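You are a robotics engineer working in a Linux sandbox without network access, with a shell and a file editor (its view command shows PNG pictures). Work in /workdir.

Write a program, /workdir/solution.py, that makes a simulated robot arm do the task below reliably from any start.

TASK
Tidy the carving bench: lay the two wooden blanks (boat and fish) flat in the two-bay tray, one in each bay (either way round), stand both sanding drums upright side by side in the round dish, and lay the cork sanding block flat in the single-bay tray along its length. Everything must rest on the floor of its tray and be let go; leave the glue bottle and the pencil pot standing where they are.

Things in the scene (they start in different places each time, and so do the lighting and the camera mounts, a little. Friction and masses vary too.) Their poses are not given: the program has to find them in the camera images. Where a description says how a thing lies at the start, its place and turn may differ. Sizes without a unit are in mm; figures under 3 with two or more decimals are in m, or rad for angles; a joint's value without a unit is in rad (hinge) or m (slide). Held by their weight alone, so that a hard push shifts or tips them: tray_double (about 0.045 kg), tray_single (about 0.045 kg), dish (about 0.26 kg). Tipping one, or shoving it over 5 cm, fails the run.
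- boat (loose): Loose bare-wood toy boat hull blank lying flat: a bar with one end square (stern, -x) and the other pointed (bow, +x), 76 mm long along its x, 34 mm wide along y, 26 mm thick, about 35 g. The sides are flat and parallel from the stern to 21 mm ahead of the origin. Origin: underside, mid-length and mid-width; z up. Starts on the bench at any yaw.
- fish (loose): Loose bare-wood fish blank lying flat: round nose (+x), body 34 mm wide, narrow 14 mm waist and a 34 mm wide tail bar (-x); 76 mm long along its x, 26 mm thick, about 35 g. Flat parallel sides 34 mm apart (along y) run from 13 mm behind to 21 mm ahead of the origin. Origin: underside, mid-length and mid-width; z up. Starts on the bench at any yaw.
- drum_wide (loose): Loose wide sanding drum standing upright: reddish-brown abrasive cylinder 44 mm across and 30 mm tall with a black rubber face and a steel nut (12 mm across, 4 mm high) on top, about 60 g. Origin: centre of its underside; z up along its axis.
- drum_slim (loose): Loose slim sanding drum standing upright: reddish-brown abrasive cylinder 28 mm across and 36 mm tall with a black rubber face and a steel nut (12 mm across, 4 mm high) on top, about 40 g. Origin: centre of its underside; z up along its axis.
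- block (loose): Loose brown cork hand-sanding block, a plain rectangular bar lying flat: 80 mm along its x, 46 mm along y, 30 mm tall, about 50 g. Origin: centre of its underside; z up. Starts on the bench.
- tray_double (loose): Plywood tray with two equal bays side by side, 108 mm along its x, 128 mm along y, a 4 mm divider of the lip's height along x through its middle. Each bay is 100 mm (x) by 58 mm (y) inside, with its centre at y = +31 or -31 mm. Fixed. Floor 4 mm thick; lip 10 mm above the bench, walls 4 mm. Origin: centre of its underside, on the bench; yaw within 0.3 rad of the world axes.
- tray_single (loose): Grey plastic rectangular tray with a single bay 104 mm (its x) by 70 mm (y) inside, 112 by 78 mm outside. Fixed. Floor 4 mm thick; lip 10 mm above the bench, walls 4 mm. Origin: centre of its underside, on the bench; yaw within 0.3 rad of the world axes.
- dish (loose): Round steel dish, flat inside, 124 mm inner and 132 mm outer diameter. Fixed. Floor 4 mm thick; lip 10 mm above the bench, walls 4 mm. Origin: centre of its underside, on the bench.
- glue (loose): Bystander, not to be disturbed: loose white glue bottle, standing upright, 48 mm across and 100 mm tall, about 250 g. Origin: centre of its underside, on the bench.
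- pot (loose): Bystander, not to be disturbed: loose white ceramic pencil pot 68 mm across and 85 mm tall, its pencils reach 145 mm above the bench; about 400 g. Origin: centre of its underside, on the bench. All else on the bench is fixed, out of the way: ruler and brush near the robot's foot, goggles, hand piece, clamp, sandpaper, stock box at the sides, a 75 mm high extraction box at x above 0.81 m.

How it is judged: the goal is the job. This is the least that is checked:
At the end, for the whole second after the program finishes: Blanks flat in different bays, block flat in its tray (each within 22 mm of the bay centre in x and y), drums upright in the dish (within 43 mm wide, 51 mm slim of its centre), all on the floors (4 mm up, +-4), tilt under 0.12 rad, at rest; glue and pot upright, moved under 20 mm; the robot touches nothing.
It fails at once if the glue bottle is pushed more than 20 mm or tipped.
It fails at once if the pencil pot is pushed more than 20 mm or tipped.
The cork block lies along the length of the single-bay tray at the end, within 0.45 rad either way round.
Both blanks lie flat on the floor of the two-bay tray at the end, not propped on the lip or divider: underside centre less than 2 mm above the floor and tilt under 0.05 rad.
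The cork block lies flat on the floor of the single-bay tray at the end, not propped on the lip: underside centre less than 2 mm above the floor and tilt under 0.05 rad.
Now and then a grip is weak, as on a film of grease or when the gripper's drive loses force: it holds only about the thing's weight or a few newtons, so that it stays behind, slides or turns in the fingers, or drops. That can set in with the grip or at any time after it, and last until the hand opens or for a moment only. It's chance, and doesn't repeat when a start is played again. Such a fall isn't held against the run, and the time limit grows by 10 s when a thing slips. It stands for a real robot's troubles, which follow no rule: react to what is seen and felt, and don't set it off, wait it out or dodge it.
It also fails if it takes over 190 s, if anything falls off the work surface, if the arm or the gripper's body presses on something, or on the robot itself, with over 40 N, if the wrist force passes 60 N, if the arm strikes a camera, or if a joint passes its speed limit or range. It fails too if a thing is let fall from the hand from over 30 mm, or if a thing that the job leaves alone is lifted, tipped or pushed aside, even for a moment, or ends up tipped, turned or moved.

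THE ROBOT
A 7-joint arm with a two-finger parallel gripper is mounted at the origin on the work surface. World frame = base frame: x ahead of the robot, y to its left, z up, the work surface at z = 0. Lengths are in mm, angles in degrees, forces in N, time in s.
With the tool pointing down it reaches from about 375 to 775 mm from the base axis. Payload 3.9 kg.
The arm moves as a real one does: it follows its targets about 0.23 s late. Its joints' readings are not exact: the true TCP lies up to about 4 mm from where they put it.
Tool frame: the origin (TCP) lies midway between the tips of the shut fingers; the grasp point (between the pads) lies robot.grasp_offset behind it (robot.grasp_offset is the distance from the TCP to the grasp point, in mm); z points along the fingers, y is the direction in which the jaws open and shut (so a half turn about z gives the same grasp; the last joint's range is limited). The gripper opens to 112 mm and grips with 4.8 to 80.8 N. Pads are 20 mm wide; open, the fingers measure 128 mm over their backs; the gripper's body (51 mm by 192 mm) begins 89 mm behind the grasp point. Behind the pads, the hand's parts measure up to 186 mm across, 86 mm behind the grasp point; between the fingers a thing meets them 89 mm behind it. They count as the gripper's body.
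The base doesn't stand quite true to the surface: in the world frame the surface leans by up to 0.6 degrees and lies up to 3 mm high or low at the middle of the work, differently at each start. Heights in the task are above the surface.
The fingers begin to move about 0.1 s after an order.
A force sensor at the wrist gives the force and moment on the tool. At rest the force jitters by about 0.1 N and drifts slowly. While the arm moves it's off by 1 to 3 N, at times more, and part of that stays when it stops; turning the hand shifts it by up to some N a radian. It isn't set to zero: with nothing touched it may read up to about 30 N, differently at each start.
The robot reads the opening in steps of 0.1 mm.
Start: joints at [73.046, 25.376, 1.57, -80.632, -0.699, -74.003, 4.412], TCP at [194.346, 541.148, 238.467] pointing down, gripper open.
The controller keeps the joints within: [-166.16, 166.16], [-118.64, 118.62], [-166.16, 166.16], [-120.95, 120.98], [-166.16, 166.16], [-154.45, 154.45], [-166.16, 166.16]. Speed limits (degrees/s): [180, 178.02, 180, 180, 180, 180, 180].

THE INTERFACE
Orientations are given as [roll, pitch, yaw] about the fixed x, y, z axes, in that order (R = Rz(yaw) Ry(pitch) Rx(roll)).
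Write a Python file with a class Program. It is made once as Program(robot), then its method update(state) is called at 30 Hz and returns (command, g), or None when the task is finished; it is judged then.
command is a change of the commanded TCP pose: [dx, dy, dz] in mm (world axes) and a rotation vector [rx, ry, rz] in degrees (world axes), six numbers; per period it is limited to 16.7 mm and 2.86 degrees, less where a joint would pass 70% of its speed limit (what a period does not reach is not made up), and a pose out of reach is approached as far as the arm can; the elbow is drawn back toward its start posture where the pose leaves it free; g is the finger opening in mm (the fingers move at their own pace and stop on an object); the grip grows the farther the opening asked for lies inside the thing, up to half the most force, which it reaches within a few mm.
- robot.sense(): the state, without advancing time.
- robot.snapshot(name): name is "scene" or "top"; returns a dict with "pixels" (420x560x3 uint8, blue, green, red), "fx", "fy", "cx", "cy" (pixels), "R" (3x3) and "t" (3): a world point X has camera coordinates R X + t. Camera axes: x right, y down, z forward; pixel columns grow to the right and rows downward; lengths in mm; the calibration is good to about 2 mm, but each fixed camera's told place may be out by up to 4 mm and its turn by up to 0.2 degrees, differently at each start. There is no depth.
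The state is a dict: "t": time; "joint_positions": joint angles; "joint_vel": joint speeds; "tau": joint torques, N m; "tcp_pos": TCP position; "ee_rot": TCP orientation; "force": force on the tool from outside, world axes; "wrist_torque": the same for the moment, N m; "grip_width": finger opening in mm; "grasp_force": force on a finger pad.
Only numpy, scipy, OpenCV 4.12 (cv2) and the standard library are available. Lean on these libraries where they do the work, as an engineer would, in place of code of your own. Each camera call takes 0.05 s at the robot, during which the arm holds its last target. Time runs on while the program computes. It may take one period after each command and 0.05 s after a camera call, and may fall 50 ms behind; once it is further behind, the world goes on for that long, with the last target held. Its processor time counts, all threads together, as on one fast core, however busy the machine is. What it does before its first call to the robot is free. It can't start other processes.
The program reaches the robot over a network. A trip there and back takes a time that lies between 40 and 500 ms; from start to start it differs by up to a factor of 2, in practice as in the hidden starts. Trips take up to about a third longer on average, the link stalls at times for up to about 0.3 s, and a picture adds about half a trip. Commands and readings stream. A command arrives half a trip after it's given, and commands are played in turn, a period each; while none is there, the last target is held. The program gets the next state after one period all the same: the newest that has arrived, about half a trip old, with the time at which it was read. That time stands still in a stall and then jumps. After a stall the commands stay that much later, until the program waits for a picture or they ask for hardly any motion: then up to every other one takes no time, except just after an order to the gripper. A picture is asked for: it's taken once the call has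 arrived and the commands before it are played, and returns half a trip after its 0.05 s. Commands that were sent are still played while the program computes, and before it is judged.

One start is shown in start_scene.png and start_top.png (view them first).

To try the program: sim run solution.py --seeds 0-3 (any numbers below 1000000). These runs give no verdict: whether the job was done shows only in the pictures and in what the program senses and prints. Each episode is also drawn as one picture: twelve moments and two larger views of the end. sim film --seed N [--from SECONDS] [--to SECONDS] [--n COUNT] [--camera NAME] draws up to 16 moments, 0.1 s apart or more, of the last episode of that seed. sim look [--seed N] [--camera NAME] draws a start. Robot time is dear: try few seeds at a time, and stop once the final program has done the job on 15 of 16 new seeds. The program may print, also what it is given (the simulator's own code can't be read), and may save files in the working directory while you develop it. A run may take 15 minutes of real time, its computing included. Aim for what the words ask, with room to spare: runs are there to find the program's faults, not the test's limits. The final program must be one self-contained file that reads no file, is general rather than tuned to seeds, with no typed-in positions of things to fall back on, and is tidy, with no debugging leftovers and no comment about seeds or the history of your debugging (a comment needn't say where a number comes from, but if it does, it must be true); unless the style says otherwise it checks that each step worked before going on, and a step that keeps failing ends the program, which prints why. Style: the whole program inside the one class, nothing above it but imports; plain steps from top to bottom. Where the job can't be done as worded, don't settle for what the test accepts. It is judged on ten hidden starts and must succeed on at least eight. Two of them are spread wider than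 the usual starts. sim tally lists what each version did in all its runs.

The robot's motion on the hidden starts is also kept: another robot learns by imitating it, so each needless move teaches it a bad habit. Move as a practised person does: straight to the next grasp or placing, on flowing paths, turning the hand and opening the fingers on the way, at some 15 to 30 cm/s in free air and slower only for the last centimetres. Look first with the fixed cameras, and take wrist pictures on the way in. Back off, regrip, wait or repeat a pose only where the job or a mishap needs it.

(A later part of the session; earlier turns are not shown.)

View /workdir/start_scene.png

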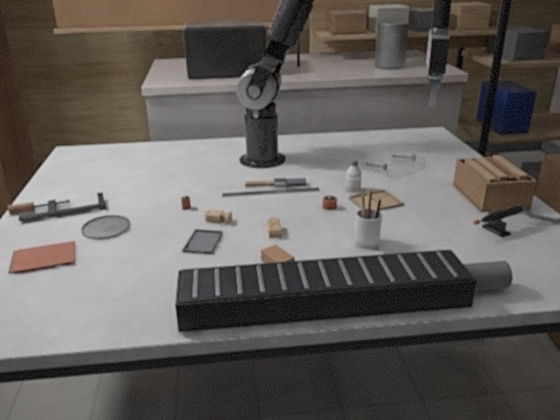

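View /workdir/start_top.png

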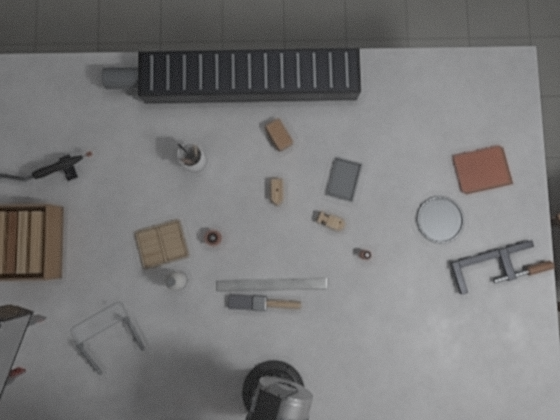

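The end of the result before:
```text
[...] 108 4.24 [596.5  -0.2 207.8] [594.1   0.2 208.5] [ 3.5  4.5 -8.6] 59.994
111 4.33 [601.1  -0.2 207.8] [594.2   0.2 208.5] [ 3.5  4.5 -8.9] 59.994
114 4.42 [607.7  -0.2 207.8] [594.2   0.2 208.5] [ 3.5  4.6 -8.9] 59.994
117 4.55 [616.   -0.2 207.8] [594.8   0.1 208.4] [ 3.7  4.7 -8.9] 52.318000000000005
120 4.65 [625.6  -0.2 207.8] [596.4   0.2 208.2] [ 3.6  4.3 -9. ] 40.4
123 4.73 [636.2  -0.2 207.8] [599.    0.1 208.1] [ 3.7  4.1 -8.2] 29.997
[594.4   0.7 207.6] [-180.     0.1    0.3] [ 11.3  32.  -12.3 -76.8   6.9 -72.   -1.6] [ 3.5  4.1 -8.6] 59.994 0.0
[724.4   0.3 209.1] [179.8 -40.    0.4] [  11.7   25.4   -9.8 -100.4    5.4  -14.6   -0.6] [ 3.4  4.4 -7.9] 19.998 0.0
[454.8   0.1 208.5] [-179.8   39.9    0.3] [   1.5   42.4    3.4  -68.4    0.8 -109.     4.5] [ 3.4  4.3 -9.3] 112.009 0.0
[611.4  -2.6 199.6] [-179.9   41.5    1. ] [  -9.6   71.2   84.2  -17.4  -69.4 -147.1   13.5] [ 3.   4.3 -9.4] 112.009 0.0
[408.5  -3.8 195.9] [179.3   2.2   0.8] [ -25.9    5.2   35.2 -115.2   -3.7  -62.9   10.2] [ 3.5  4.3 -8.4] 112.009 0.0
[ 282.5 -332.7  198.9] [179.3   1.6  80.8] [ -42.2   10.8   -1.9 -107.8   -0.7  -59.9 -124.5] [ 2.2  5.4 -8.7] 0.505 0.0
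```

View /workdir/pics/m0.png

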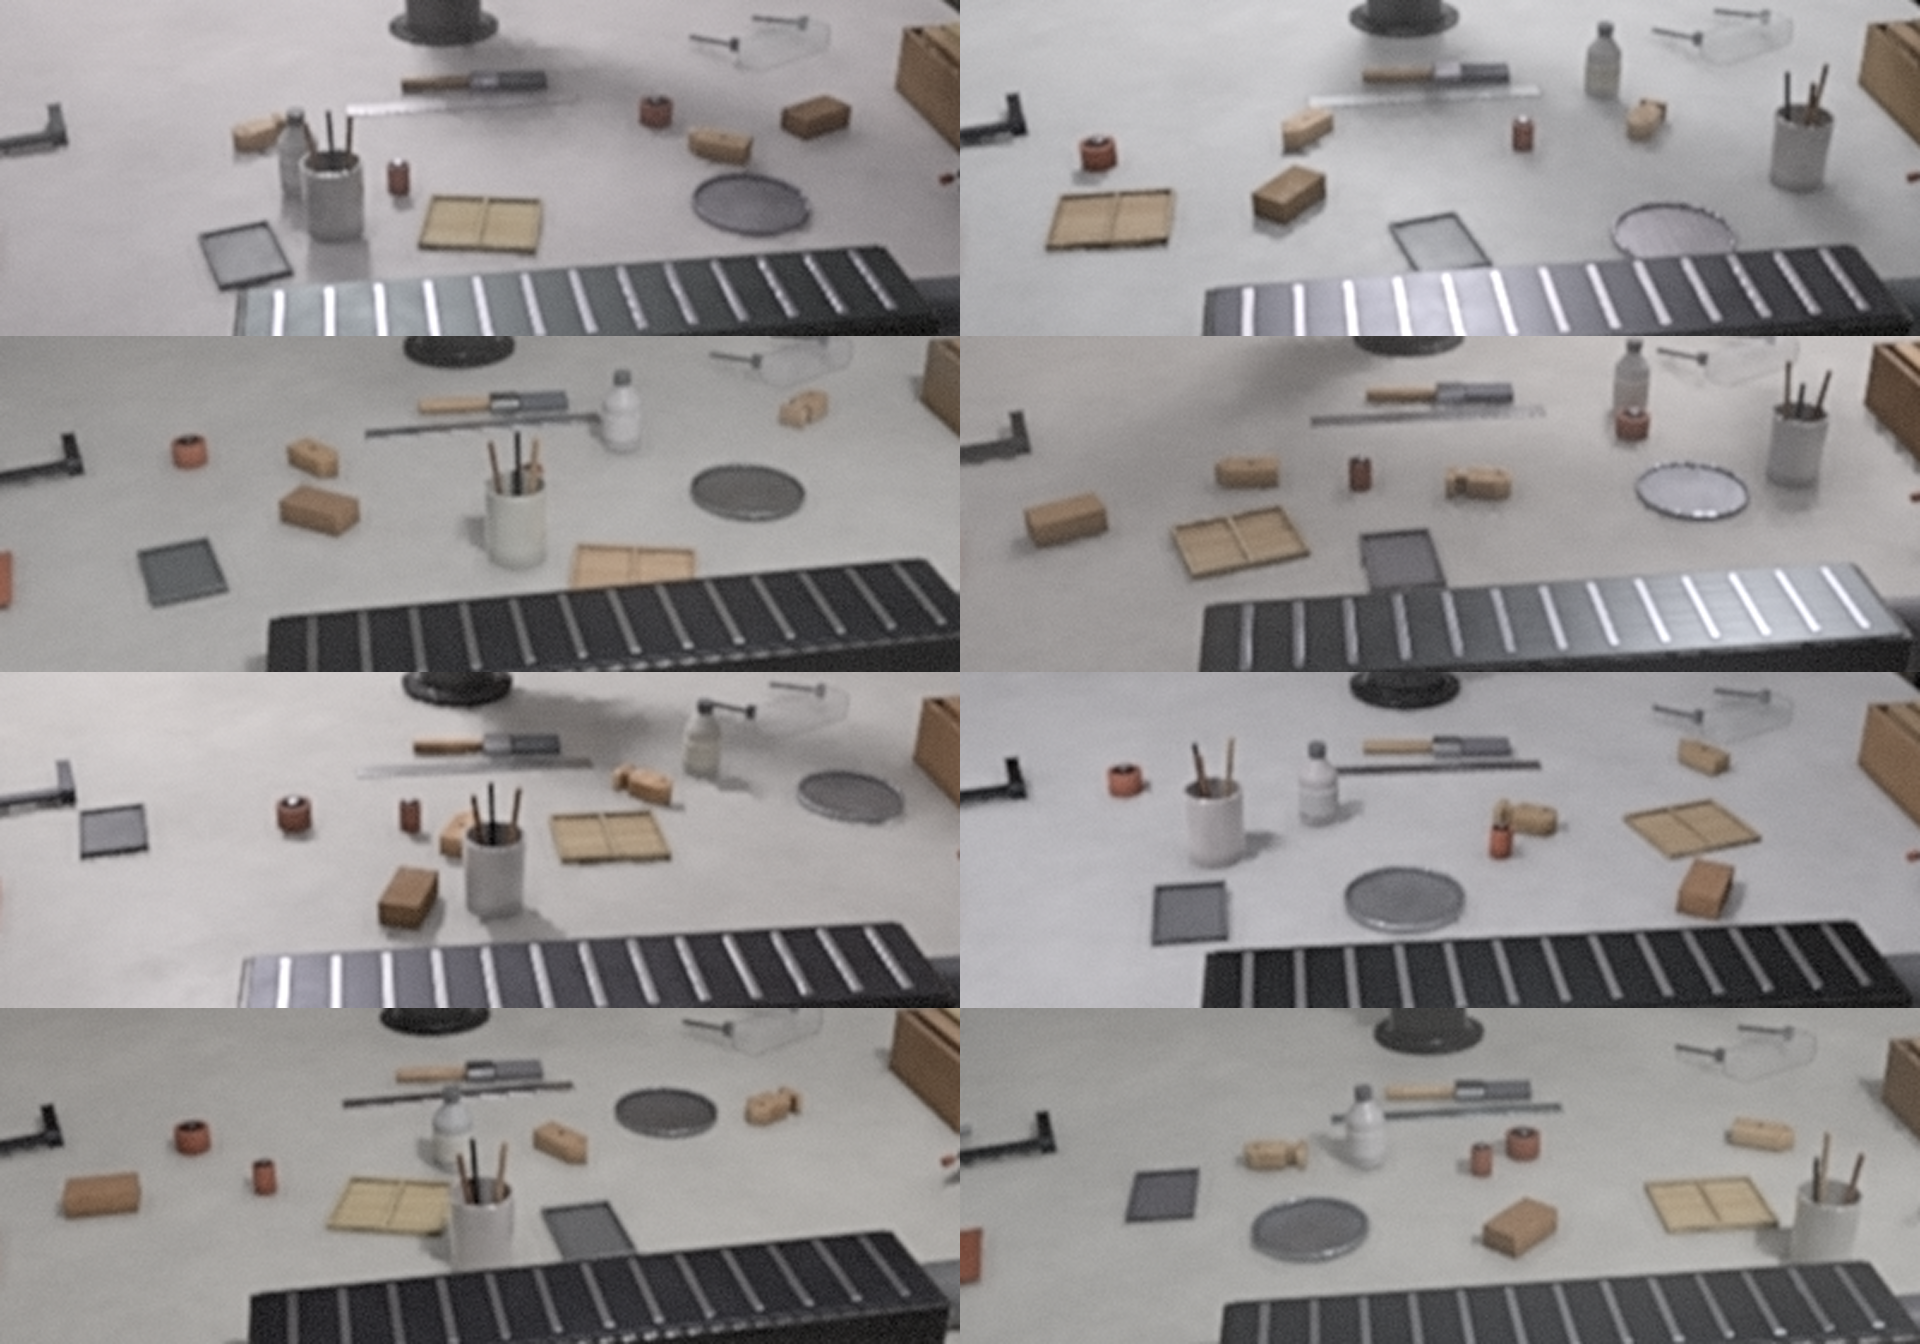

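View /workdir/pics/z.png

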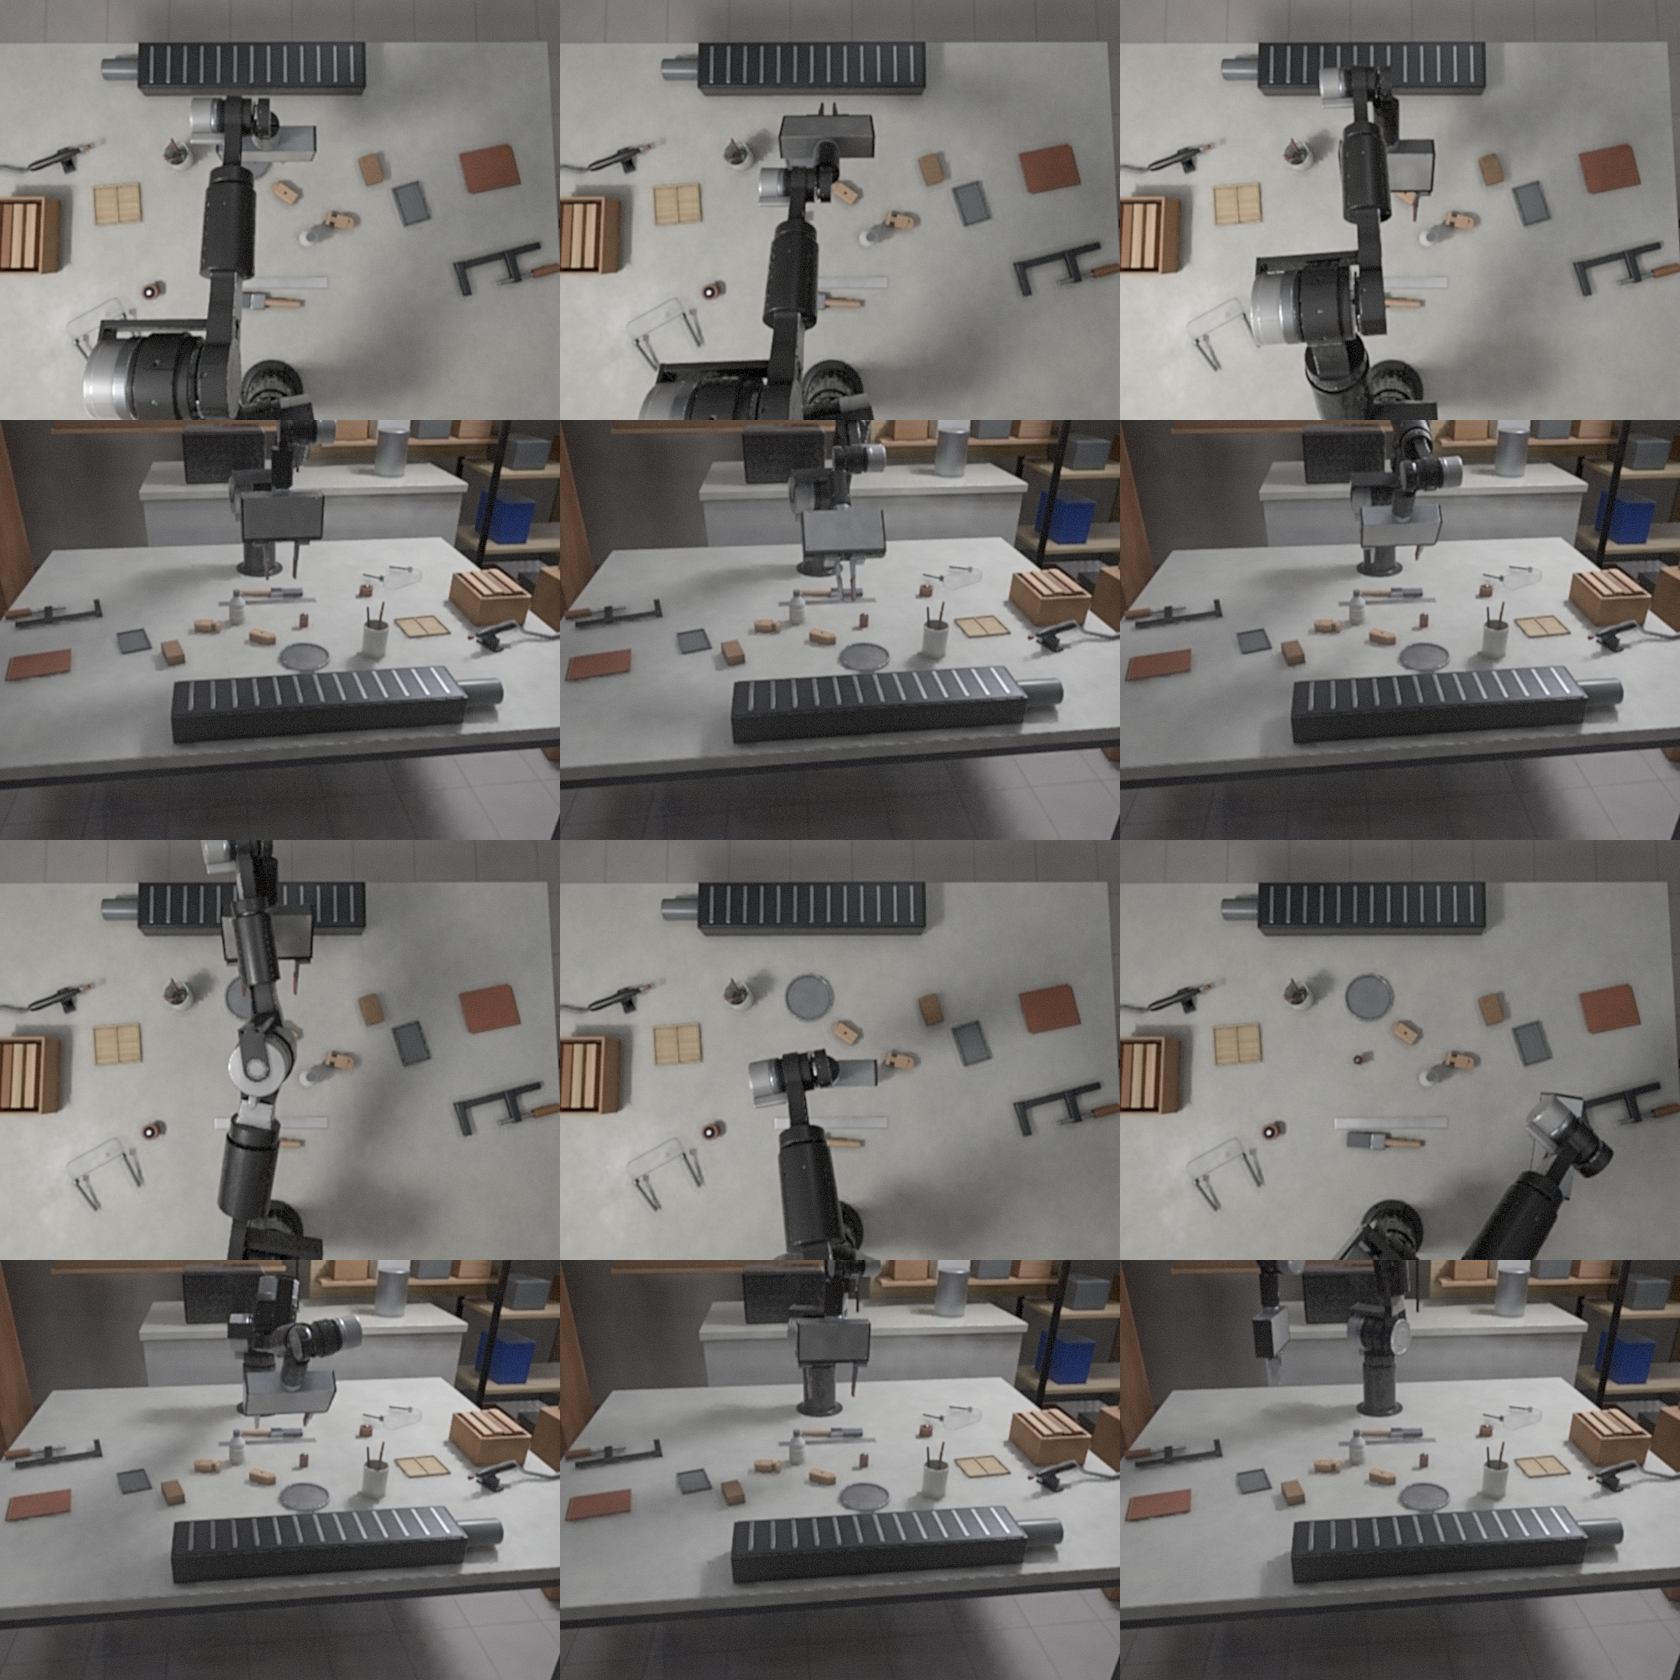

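```bash
cd /workdir; python3 - <<'E'
import numpy as np,cv2,pickle,itertools
from scipy.spatial.transform import Rotation as Ro
np.set_printoptions(precision=1,suppress=True,linewidth=200)
log,p=pickle.load(open('data/mv.pkl','rb'))
q=np.array([s['joint_positions'] for s,_ in log]);P=np.array([s['tcp_pos'] for s,_ in log]);E=Ro.from_euler('xyz',[s['ee_rot'] for s,_ in log],degrees=True)
for sg in itertools.product((1,-1),repeat=7):
    R=Ro.identity(len(q));Rs=[]
    for j,a in enumerate('zyzyzyz'):
        R=R*Ro.from_euler(a,sg[j]*q[:,j:j+1],degrees=True);Rs.append(R.as_matrix())
    d=R.inv()*E; e=(d*d[0].inv()).magnitude().max()
    if e<.05:
        A=np.concatenate([Rs[0][:,:,2:],Rs[1][:,:,1:],Rs[3][:,:,1:],Rs[5][:,:,1:],Rs[2][:,:,:1]],2).reshape(-1,8)
        x=np.linalg.lstsq(A,P.ravel())[0];print(sg,e,d[0].as_euler('xyz',degrees=True),x,np.abs(A@x-P.ravel()).max())
o=[]
for k in (0,1,4,5):
    st,a,c=p[k]; X=c['R']@st['tcp_pos']+c['t'];u,v=(X[:2]/X[2]*c['fx']+[c['cx'],c['cy']]).round().astype(int)
    o.append(cv2.resize(cv2.getRectSubPix(c['pixels'],(100,100),(float(u),v-35.)),None,fx=4.5,fy=4.5,interpolation=cv2.INTER_CUBIC))
cv2.imwrite('pics/z.png',np.hstack(o))
E
```

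View /workdir/pics/z.png

```text
(1, 1, 1, -1, 1, -1, 1) 1.4676853687936844e-15 [   0.    0. -180.] [276.6  76.4 465.6 -68.7 386.9 -46.3 351.4  -0. ] 6.821210263296962e-13
```

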